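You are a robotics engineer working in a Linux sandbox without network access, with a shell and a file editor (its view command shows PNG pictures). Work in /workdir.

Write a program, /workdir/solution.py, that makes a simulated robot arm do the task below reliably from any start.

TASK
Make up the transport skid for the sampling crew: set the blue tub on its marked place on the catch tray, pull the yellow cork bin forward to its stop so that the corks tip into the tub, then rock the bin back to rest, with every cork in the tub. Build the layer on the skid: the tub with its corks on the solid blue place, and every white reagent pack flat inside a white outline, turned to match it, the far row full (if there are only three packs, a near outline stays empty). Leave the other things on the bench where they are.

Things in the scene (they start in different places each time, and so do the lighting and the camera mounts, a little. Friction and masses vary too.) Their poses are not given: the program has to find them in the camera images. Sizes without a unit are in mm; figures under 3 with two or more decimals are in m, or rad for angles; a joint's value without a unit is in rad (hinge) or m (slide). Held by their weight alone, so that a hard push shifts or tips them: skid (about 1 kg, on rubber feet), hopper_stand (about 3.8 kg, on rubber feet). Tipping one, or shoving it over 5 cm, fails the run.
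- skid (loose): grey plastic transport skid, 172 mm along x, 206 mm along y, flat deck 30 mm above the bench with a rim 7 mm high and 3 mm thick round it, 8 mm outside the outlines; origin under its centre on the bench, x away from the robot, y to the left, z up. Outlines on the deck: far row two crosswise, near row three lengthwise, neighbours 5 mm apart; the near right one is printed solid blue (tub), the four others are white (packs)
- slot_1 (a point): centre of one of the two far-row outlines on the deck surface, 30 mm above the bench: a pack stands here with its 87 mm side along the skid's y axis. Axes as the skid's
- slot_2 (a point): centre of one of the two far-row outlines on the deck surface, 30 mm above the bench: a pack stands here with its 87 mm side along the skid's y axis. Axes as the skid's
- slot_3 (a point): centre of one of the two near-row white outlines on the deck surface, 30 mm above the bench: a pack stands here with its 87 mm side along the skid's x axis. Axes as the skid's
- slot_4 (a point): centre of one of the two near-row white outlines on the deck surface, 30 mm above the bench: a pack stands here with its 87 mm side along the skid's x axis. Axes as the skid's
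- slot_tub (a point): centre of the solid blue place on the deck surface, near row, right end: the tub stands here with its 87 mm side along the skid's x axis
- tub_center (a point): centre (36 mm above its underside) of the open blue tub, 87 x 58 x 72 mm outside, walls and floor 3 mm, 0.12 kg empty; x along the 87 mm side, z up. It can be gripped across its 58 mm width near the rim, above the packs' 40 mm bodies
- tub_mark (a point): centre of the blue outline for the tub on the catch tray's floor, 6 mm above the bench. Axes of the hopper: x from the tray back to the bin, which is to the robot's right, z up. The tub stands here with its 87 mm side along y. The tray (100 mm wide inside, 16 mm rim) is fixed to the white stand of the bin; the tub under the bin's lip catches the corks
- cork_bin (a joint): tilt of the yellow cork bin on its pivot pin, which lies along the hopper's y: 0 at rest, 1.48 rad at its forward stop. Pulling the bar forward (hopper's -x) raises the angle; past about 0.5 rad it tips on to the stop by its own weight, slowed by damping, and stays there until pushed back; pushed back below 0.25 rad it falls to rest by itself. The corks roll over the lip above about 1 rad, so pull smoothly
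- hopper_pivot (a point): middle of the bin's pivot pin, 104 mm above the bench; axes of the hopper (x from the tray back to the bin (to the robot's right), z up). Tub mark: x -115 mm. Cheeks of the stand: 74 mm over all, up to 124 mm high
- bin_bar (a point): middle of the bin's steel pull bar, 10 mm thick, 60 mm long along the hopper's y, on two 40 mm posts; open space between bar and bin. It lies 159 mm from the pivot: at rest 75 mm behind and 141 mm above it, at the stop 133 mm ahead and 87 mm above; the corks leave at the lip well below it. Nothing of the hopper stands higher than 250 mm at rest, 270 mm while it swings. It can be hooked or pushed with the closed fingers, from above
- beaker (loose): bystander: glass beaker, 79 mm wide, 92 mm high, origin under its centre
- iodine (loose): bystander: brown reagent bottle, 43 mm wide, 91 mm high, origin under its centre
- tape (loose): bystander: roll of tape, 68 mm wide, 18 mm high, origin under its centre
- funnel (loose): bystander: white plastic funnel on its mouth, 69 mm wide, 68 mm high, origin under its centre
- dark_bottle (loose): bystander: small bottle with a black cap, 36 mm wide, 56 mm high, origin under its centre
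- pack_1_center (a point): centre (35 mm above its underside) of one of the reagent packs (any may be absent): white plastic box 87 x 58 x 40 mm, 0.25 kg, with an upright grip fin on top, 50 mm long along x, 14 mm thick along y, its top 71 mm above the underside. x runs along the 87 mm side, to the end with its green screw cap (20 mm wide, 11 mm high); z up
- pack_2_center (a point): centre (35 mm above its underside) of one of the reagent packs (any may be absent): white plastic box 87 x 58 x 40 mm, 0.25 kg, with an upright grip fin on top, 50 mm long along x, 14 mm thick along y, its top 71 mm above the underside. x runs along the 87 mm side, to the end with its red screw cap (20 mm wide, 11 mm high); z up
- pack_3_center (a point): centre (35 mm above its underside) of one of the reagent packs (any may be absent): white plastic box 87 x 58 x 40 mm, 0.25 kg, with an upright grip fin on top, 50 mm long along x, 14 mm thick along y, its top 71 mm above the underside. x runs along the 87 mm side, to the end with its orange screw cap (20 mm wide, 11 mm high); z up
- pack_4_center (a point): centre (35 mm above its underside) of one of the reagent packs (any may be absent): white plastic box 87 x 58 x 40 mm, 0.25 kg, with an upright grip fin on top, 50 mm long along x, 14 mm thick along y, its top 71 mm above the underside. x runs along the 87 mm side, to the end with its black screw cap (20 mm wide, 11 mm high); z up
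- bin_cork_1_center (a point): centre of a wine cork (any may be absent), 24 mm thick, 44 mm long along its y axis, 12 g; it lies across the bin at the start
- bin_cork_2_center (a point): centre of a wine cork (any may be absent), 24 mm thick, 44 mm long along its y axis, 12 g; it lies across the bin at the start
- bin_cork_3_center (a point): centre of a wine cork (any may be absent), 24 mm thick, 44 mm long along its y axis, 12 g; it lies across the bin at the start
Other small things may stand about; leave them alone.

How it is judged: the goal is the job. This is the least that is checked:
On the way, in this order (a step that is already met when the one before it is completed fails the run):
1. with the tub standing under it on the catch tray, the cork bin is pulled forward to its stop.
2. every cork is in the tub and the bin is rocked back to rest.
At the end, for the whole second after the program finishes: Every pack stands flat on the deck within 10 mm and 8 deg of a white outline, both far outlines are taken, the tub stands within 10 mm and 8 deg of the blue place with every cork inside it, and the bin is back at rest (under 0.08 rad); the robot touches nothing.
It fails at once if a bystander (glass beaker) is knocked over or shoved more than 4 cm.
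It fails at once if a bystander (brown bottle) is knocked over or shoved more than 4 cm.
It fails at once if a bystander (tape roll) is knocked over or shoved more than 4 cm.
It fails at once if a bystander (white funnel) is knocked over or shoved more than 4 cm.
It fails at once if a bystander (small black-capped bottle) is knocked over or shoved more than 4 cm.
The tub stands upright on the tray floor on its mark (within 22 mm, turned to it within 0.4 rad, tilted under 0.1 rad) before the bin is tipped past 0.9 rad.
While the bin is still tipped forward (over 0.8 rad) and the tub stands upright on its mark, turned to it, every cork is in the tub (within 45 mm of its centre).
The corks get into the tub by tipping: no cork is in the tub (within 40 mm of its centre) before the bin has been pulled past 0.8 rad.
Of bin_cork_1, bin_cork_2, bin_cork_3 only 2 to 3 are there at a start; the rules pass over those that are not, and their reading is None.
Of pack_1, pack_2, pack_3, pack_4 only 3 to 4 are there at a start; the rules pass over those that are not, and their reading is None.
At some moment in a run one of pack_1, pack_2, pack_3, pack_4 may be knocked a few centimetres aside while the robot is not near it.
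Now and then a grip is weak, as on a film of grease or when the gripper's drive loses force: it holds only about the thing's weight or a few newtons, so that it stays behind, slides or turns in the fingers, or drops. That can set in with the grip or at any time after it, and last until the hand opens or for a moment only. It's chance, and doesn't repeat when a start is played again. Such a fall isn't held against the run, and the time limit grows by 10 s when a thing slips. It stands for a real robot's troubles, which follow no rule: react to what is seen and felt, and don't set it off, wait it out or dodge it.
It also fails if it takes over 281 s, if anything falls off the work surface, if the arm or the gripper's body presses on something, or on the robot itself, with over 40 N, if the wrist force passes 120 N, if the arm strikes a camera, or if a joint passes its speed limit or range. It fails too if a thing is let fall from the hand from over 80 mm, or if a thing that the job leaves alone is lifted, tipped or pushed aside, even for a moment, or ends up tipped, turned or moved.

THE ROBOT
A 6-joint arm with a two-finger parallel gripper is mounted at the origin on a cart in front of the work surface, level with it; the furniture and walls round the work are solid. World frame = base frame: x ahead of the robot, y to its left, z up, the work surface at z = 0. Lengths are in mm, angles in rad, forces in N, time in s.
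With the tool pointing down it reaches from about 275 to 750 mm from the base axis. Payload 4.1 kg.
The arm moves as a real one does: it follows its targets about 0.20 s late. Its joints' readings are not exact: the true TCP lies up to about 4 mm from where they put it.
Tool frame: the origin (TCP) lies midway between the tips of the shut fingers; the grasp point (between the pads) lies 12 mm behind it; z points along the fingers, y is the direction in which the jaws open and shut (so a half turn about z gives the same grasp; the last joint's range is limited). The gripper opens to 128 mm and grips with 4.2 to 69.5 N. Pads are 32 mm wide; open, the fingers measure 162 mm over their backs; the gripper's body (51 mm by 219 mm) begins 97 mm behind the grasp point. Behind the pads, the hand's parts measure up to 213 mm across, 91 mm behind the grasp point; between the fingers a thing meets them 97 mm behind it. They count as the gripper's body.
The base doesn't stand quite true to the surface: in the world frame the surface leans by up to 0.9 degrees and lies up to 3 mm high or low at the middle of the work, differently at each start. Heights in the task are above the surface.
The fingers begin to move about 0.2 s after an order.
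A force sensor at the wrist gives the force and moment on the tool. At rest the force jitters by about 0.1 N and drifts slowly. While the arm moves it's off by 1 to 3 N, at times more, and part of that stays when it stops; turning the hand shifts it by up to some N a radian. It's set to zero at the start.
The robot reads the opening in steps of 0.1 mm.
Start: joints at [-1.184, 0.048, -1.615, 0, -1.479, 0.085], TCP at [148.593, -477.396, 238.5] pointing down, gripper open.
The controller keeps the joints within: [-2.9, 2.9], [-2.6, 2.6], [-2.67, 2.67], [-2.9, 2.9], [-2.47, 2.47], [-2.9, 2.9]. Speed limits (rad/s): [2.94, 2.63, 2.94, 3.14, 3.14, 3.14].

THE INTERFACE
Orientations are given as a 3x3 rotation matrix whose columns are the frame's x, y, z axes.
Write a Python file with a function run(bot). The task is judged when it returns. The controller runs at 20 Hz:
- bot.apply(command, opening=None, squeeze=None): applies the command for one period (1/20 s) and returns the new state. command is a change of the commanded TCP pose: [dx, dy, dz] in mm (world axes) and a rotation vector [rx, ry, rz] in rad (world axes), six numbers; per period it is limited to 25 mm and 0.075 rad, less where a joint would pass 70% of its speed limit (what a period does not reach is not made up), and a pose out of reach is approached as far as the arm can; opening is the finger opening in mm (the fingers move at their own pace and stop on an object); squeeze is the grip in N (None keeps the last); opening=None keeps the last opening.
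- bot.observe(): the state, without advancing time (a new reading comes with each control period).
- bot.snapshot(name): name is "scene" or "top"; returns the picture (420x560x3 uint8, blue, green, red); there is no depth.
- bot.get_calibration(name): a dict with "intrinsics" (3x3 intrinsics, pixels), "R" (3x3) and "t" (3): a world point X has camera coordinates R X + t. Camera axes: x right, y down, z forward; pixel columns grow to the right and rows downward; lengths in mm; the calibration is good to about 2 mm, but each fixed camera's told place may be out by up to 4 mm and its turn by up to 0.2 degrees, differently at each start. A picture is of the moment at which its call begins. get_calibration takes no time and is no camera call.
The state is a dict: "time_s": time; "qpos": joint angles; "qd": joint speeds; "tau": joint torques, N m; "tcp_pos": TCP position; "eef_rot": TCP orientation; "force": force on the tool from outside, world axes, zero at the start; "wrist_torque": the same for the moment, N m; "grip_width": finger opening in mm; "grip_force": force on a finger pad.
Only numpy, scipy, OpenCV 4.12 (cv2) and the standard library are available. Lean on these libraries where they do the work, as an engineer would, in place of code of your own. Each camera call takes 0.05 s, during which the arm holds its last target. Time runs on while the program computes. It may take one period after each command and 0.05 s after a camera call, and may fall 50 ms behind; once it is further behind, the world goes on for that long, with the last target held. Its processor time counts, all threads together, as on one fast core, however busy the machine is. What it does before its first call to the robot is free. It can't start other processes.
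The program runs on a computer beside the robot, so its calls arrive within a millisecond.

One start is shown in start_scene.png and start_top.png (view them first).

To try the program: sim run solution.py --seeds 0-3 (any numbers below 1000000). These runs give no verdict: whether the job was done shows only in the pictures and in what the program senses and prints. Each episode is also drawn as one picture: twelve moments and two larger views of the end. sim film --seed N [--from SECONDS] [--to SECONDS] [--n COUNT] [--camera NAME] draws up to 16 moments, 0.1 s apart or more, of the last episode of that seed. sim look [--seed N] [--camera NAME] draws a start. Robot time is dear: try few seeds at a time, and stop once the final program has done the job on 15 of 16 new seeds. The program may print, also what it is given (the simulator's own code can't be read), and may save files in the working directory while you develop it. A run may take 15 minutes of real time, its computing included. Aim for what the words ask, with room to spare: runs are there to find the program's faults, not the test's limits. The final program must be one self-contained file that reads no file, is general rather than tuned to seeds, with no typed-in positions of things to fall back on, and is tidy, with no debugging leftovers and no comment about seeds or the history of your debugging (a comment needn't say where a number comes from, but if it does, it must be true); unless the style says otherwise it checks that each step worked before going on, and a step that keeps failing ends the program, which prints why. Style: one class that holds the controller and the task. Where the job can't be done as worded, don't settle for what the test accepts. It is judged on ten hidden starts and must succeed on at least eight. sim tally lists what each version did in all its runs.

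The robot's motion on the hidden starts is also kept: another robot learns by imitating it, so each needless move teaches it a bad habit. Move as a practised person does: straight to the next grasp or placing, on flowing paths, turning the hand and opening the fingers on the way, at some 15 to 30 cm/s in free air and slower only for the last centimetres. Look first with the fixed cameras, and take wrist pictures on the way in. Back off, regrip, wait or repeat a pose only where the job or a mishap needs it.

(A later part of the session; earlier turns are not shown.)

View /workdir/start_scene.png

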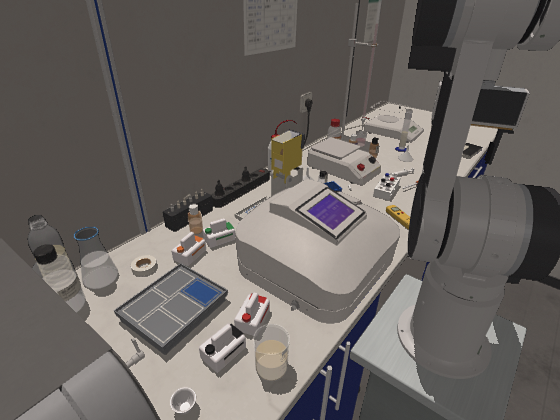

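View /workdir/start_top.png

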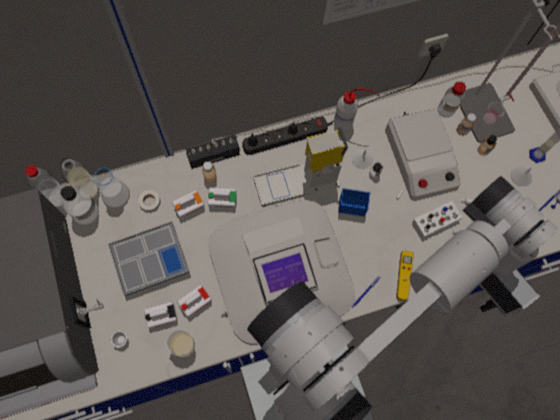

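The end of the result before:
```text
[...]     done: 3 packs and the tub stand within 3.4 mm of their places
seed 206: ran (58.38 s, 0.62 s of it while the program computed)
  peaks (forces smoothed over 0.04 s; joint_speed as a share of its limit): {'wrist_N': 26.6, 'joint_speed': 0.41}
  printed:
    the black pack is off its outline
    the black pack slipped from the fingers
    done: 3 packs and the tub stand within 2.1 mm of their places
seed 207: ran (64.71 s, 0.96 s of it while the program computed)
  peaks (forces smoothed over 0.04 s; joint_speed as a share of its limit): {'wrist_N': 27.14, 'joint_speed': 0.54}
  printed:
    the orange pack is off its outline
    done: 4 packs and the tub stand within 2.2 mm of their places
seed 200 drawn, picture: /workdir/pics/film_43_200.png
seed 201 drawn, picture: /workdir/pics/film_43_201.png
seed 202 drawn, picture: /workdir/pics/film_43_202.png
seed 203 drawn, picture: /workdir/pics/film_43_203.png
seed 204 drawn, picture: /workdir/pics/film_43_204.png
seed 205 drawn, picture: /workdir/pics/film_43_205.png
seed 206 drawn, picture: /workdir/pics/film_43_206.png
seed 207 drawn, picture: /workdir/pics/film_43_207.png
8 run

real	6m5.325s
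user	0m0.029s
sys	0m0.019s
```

```bash
cd /workdir; sim run solution.py --seeds 208-215 | grep -v drawn; python3 - <<'E'
import cv2,numpy as np,glob
for n,rg in enumerate((range(200,208),range(208,216))):
    T=[]
    for s in rg:
        g=cv2.imread(glob.glob('pics/film_*_%d.png'%s)[0])[675:]
        a=cv2.resize(g[230:420,715:925],(464,420),interpolation=cv2.INTER_CUBIC); b=cv2.resize(g[110:280,250:440],(469,420),interpolation=cv2.INTER_CUBIC)
        cv2.putText(a,str(s),(5,30),0,1,(0,0,255),2); T.append(np.hstack([a,b]))
    cv2.imwrite('pics/m%d.png'%n,np.vstack([np.hstack(T[i:i+2]) for i in range(0,8,2)]))
E
sim tally
```

View /workdir/pics/m0.png

View /workdir/pics/m1.png

```text
seed 208: ran (70.13 s, 1.03 s of it while the program computed)
  peaks (forces smoothed over 0.04 s; joint_speed as a share of its limit): {'wrist_N': 25.91, 'joint_speed': 0.46}
  printed:
    the green pack is off its outline
    the black pack is off its outline
    done: 4 packs and the tub stand within 1.5 mm of their places
seed 209: ran (54.23 s, 0.97 s of it while the program computed)
  peaks (forces smoothed over 0.04 s; joint_speed as a share of its limit): {'wrist_N': 25.12, 'joint_speed': 0.52}
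  printed:
    done: 3 packs and the tub stand within 1.3 mm of their places
seed 210: ran (55.51 s, 0.86 s of it while the program computed)
  peaks (forces smoothed over 0.04 s; joint_speed as a share of its limit): {'wrist_N': 23.83, 'joint_speed': 0.47}
  printed:
    the red pack is off its outline
    done: 3 packs and the tub stand within 2.0 mm of their places
seed 211: ran (64.21 s, 0.86 s of it while the program computed)
  peaks (forces smoothed over 0.04 s; joint_speed as a share of its limit): {'wrist_N': 28.46, 'joint_speed': 0.43}
  printed:
    the black pack is off its outline
    done: 4 packs and the tub stand within 2.3 mm of their places
seed 212: ran (51.37 s, 0.97 s of it while the program computed)
  peaks (forces smoothed over 0.04 s; joint_speed as a share of its limit): {'wrist_N': 26.18, 'joint_speed': 0.42}
  printed:
    done: 3 packs and the tub stand within 3.7 mm of their places
seed 213: ran (49.54 s, 0.64 s of it while the program computed)
  peaks (forces smoothed over 0.04 s; joint_speed as a share of its limit): {'wrist_N': 28.08, 'joint_speed': 0.47}
  printed:
    done: 3 packs and the tub stand within 3.1 mm of their places
seed 214: ran (73.7 s, 1.15 s of it while the program computed)
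  peaks (forces smoothed over 0.04 s; joint_speed as a share of its limit): {'wrist_N': 27.98, 'joint_speed': 0.38}
  printed:
    the place for the orange pack is blocked
    the black pack is off its outline
    the orange pack is off its outline
    done: 4 packs and the tub stand within 3.2 mm of their places
seed 215: ran (51.83 s, 1.63 s of it while the program computed)
  peaks (forces smoothed over 0.04 s; joint_speed as a share of its limit): {'wrist_N': 24.31, 'joint_speed': 0.38}
  printed:
    done: 3 packs and the tub stand within 0.9 mm of their places
8 run
version 1, grab.py: 1 runs, on seeds 0; peak wrist force 0 N, highest fall 0 mm, largest shift of a thing to be left alone 0 mm
version 2, grab.py: 10 runs, on seeds 2-11; peak wrist force 0 N, highest fall 0 mm, largest shift of a thing to be left alone 0 mm
version 3, ex1.py: 1 runs, on seeds 0; peak wrist force 72 N, highest fall 110 mm, largest shift of a thing to be left alone 0 mm
version 4, dev.py: 1 runs, on seeds 2; peak wrist force 42 N, highest fall 86 mm, largest shift of a thing to be left alone 0 mm
version 5, dev.py: 4 runs, on seeds 3-6; peak wrist force 64 N, highest fall 119 mm, largest shift of a thing to be left alone 0 mm
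version 6, dev.py: 4 runs, on seeds 5,7,9,11; peak wrist force 28 N, highest fall 97 mm, largest shift of a thing to be left alone 0 mm
version 7, dev.py: 4 runs, on seeds 7,12-14; peak wrist force 121 N, highest fall 94 mm, largest shift of a thing to be left alone 0 mm
version 8, dev.py: 4 runs, on seeds 100-103; peak wrist force 28 N, highest fall 112 mm, largest shift of a thing to be left alone 0 mm
version 9, dev.py: 4 runs, on seeds 104-107; peak wrist force 26 N, highest fall 97 mm, largest shift of a thing to be left alone 0 mm
version 10, dev.py: 2 runs, on seeds 105-106; peak wrist force 27 N, highest fall 68 mm, largest shift of a thing to be left alone 0 mm
version 11, solution.py as it stands: 16 runs, on seeds 200-215; peak wrist force 28 N, highest fall 107 mm, largest shift of a thing to be left alone 0 mm
```

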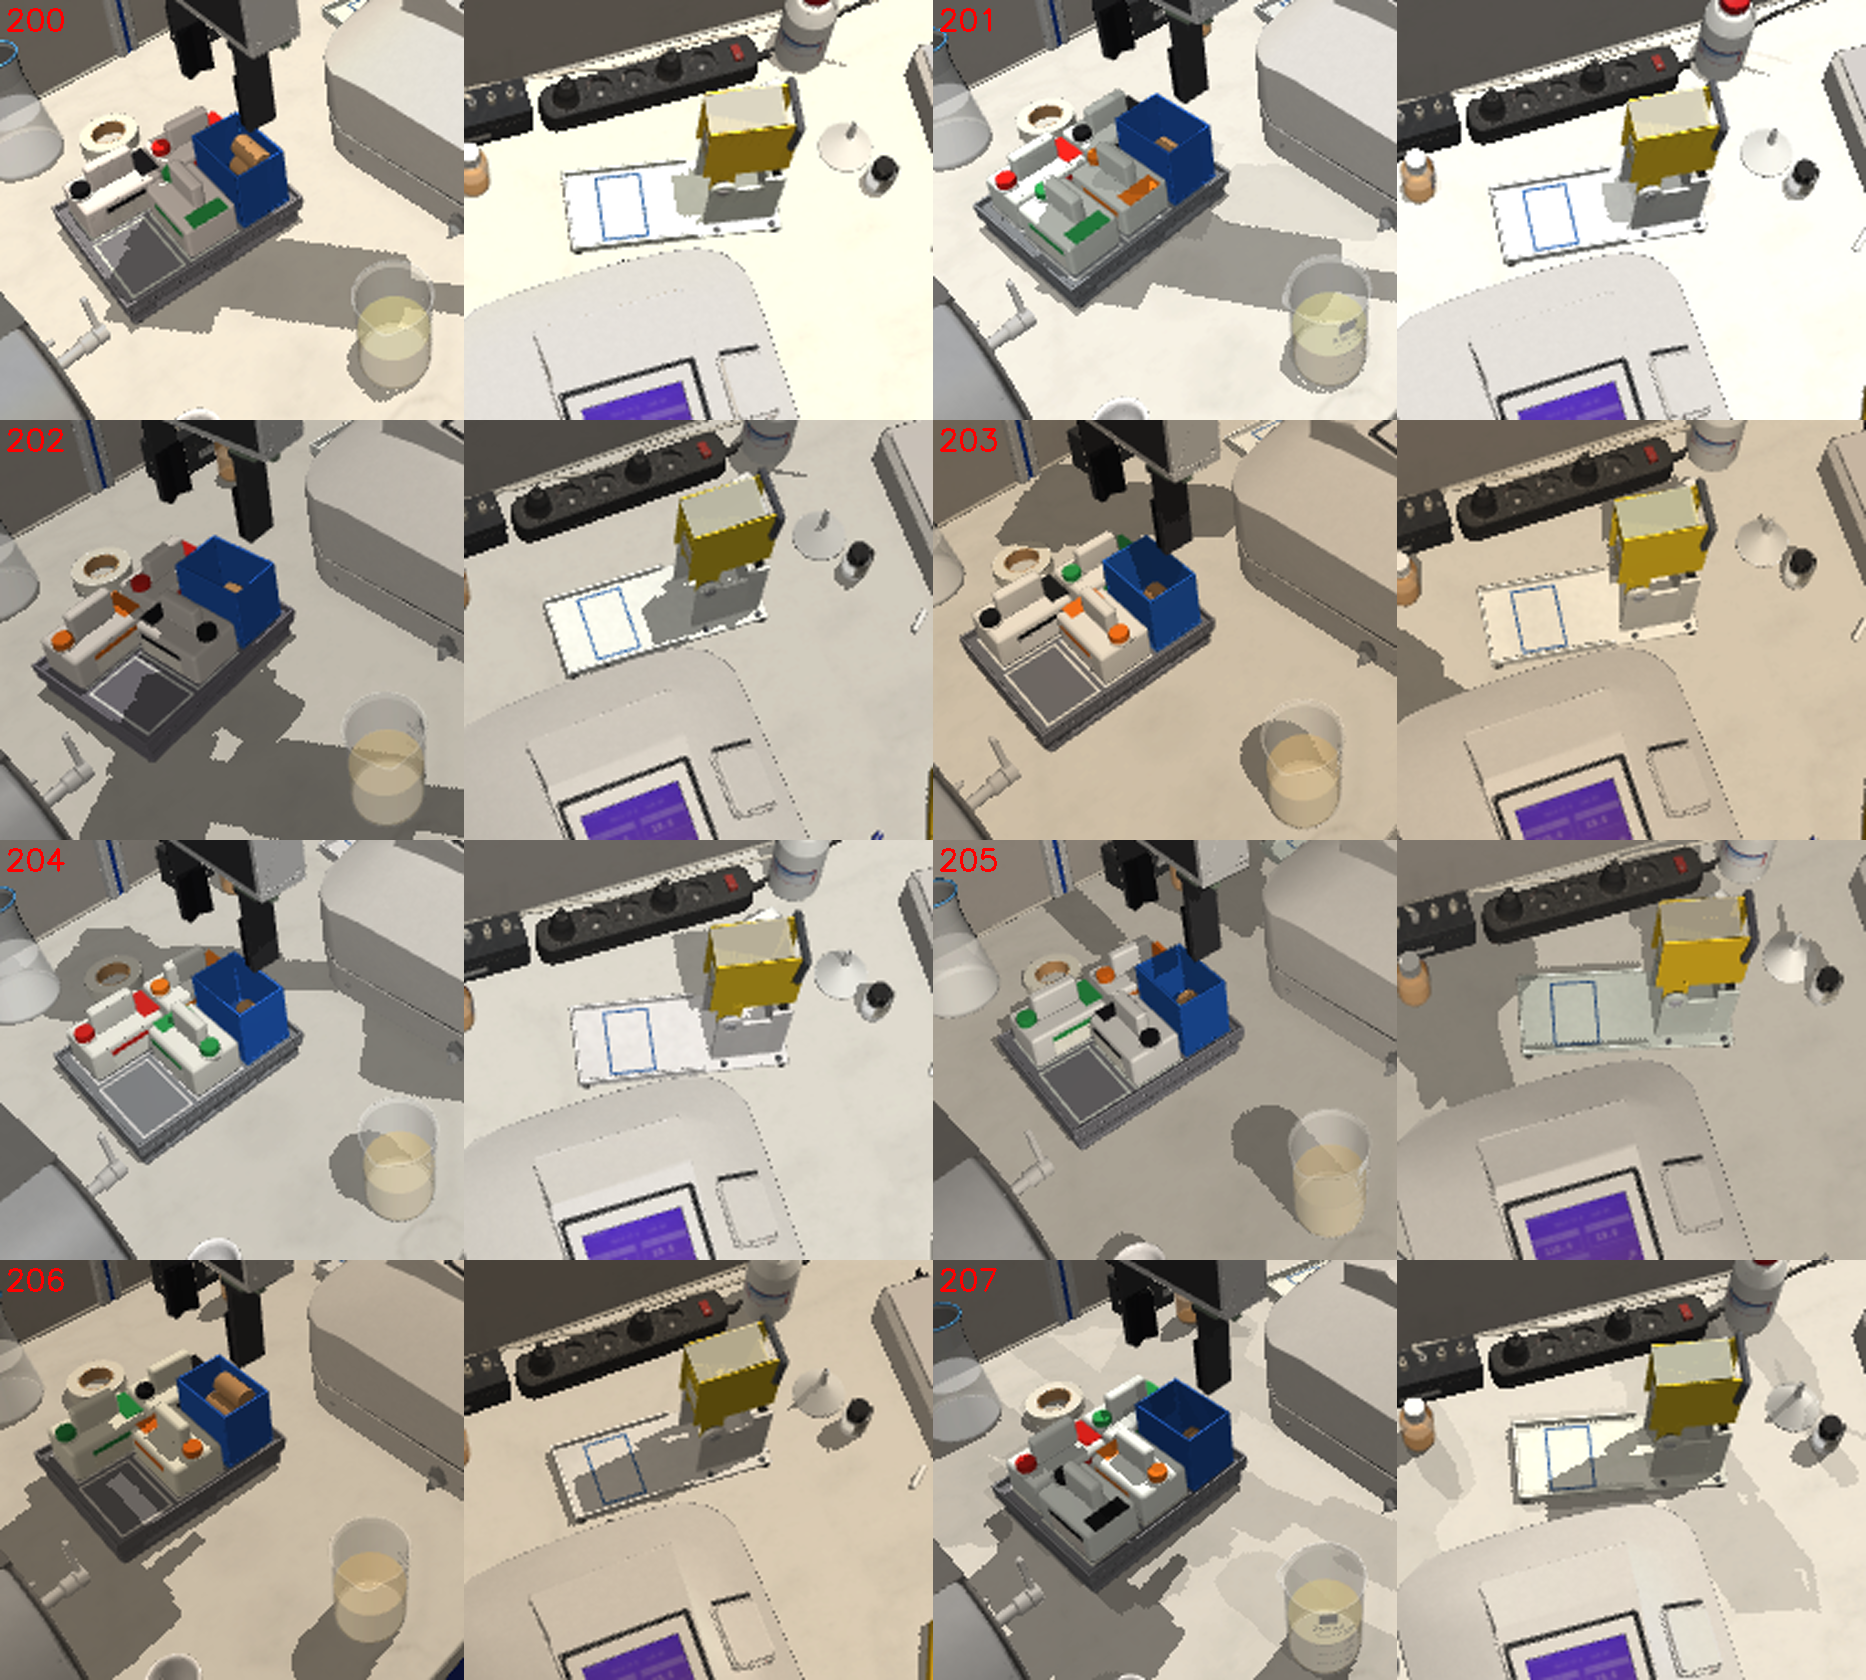

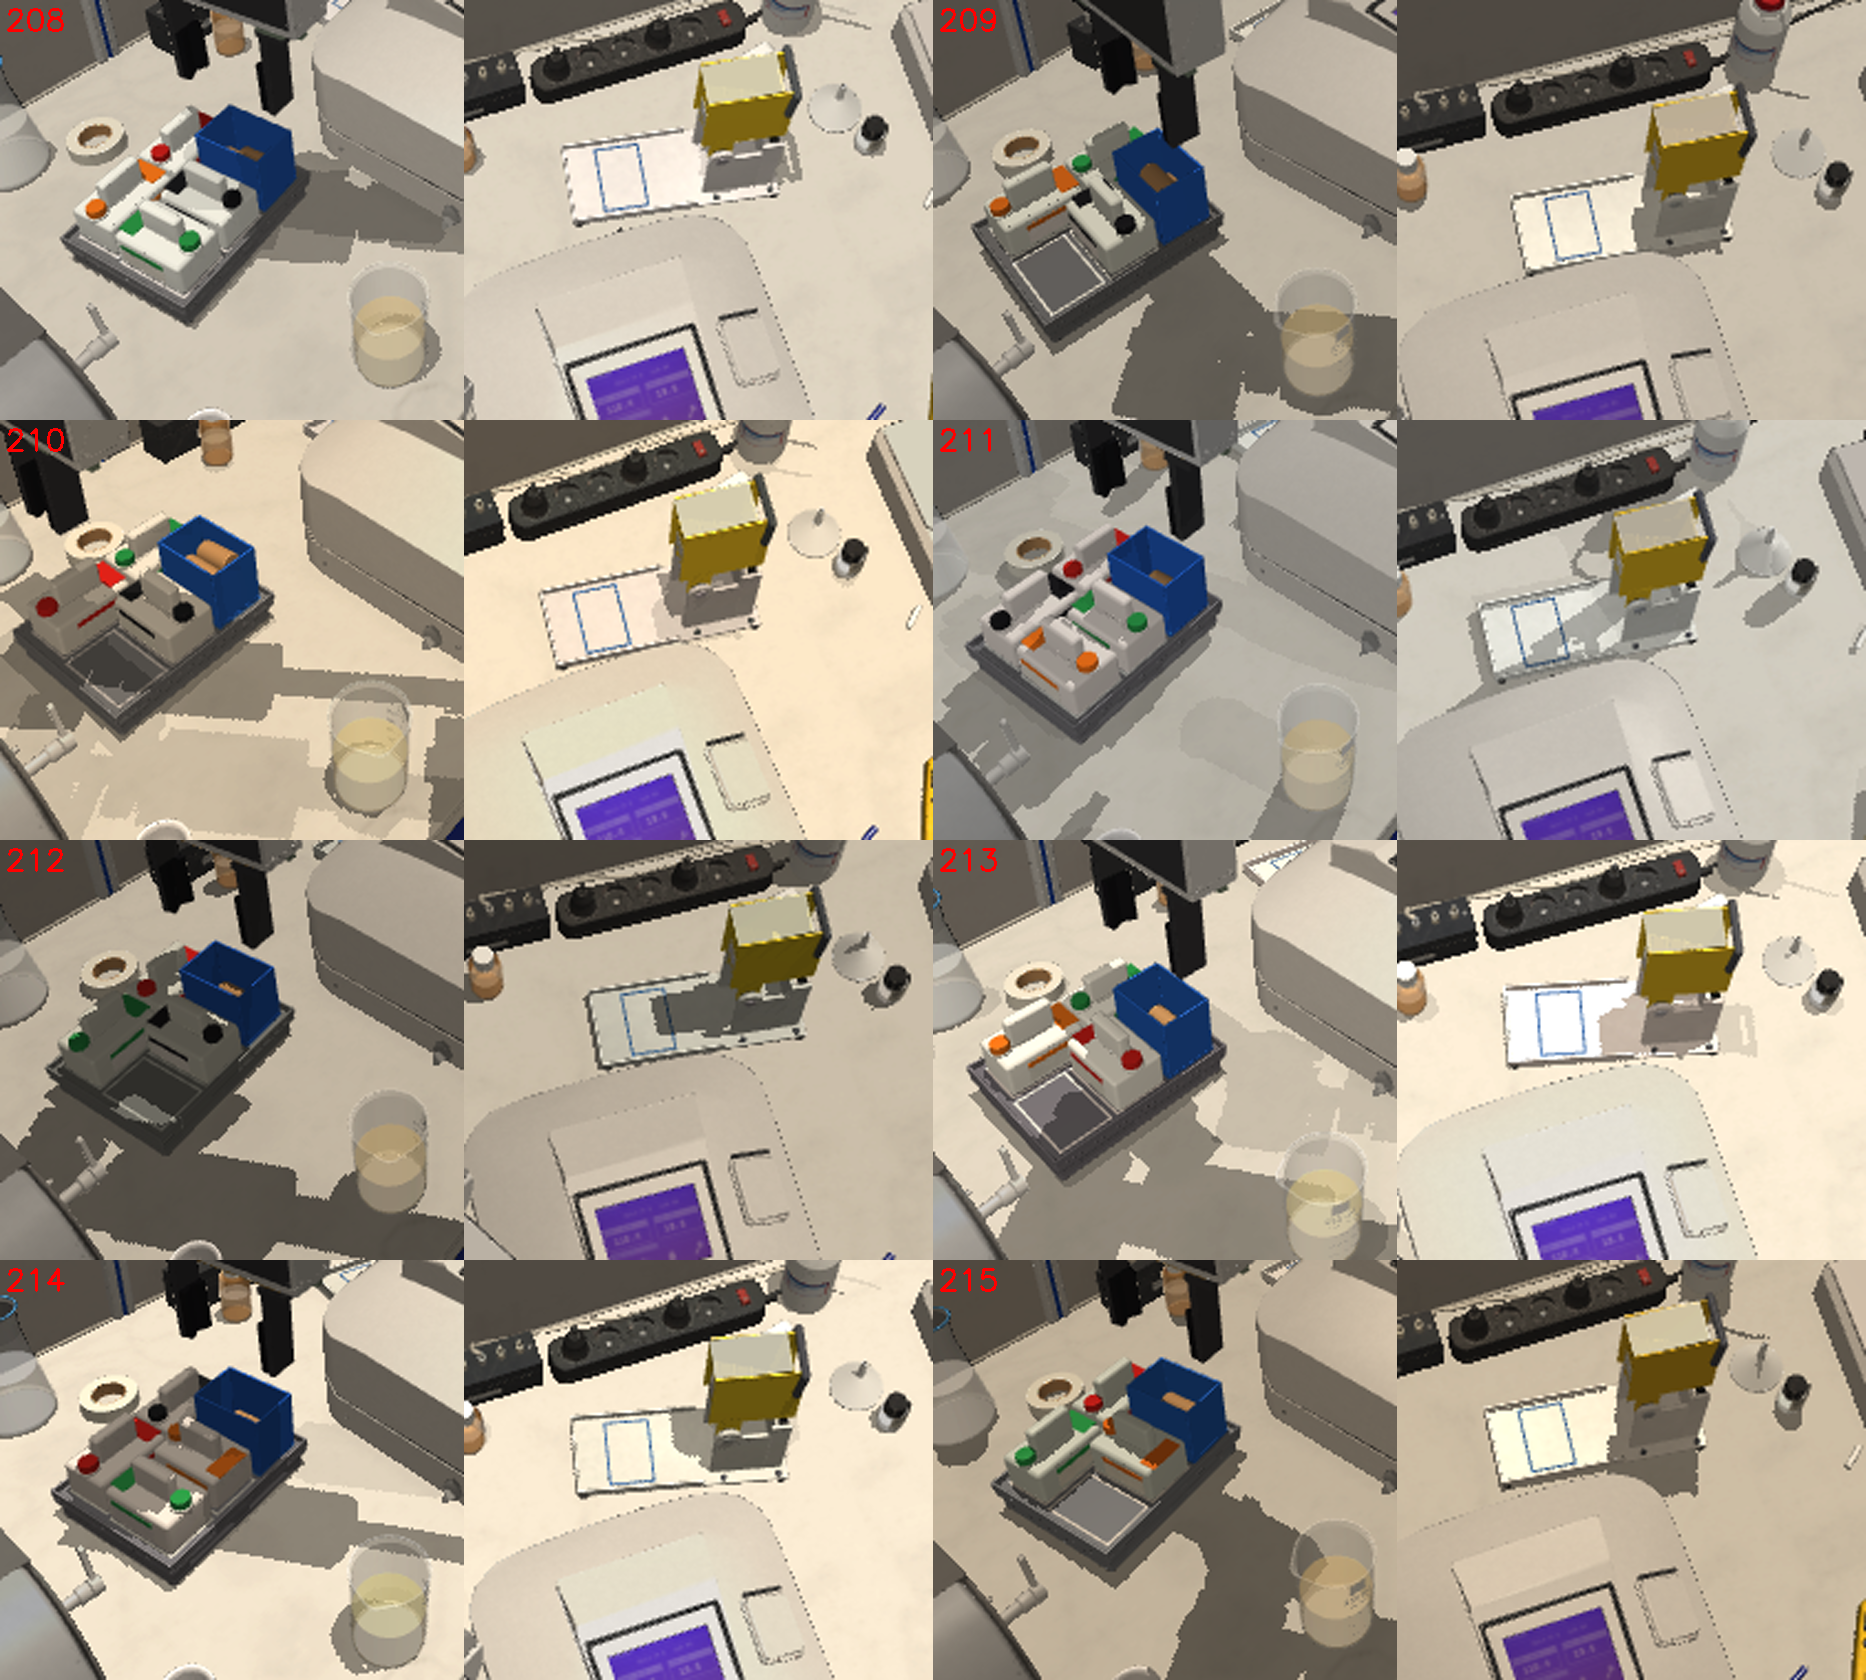

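```bash
cd /workdir && sim tally | tail -40; wc -l solution.py; grep -n -i -E "seed|debug|open\(|imwrite|^import|^from" solution.py
```

```text
version 1, grab.py: 1 runs, on seeds 0; peak wrist force 0 N, highest fall 0 mm, largest shift of a thing to be left alone 0 mm
version 2, grab.py: 10 runs, on seeds 2-11; peak wrist force 0 N, highest fall 0 mm, largest shift of a thing to be left alone 0 mm
version 3, ex1.py: 1 runs, on seeds 0; peak wrist force 72 N, highest fall 110 mm, largest shift of a thing to be left alone 0 mm
version 4, dev.py: 1 runs, on seeds 2; peak wrist force 42 N, highest fall 86 mm, largest shift of a thing to be left alone 0 mm
version 5, dev.py: 4 runs, on seeds 3-6; peak wrist force 64 N, highest fall 119 mm, largest shift of a thing to be left alone 0 mm
version 6, dev.py: 4 runs, on seeds 5,7,9,11; peak wrist force 28 N, highest fall 97 mm, largest shift of a thing to be left alone 0 mm
version 7, dev.py: 4 runs, on seeds 7,12-14; peak wrist force 121 N, highest fall 94 mm, largest shift of a thing to be left alone 0 mm
version 8, dev.py: 4 runs, on seeds 100-103; peak wrist force 28 N, highest fall 112 mm, largest shift of a thing to be left alone 0 mm
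version 9, dev.py: 4 runs, on seeds 104-107; peak wrist force 26 N, highest fall 97 mm, largest shift of a thing to be left alone 0 mm
version 10, dev.py: 2 runs, on seeds 105-106; peak wrist force 27 N, highest fall 68 mm, largest shift of a thing to be left alone 0 mm
version 11, solution.py as it stands: 16 runs, on seeds 200-215; peak wrist force 28 N, highest fall 107 mm, largest shift of a thing to be left alone 0 mm
1153 solution.py
13:from collections import Counter, deque
14:from copy import copy
15:from itertools import product
16:from types import SimpleNamespace
18:import cv2
19:import numpy as np
20:from scipy.spatial import ConvexHull
21:from scipy.spatial.transform import Rotation
```

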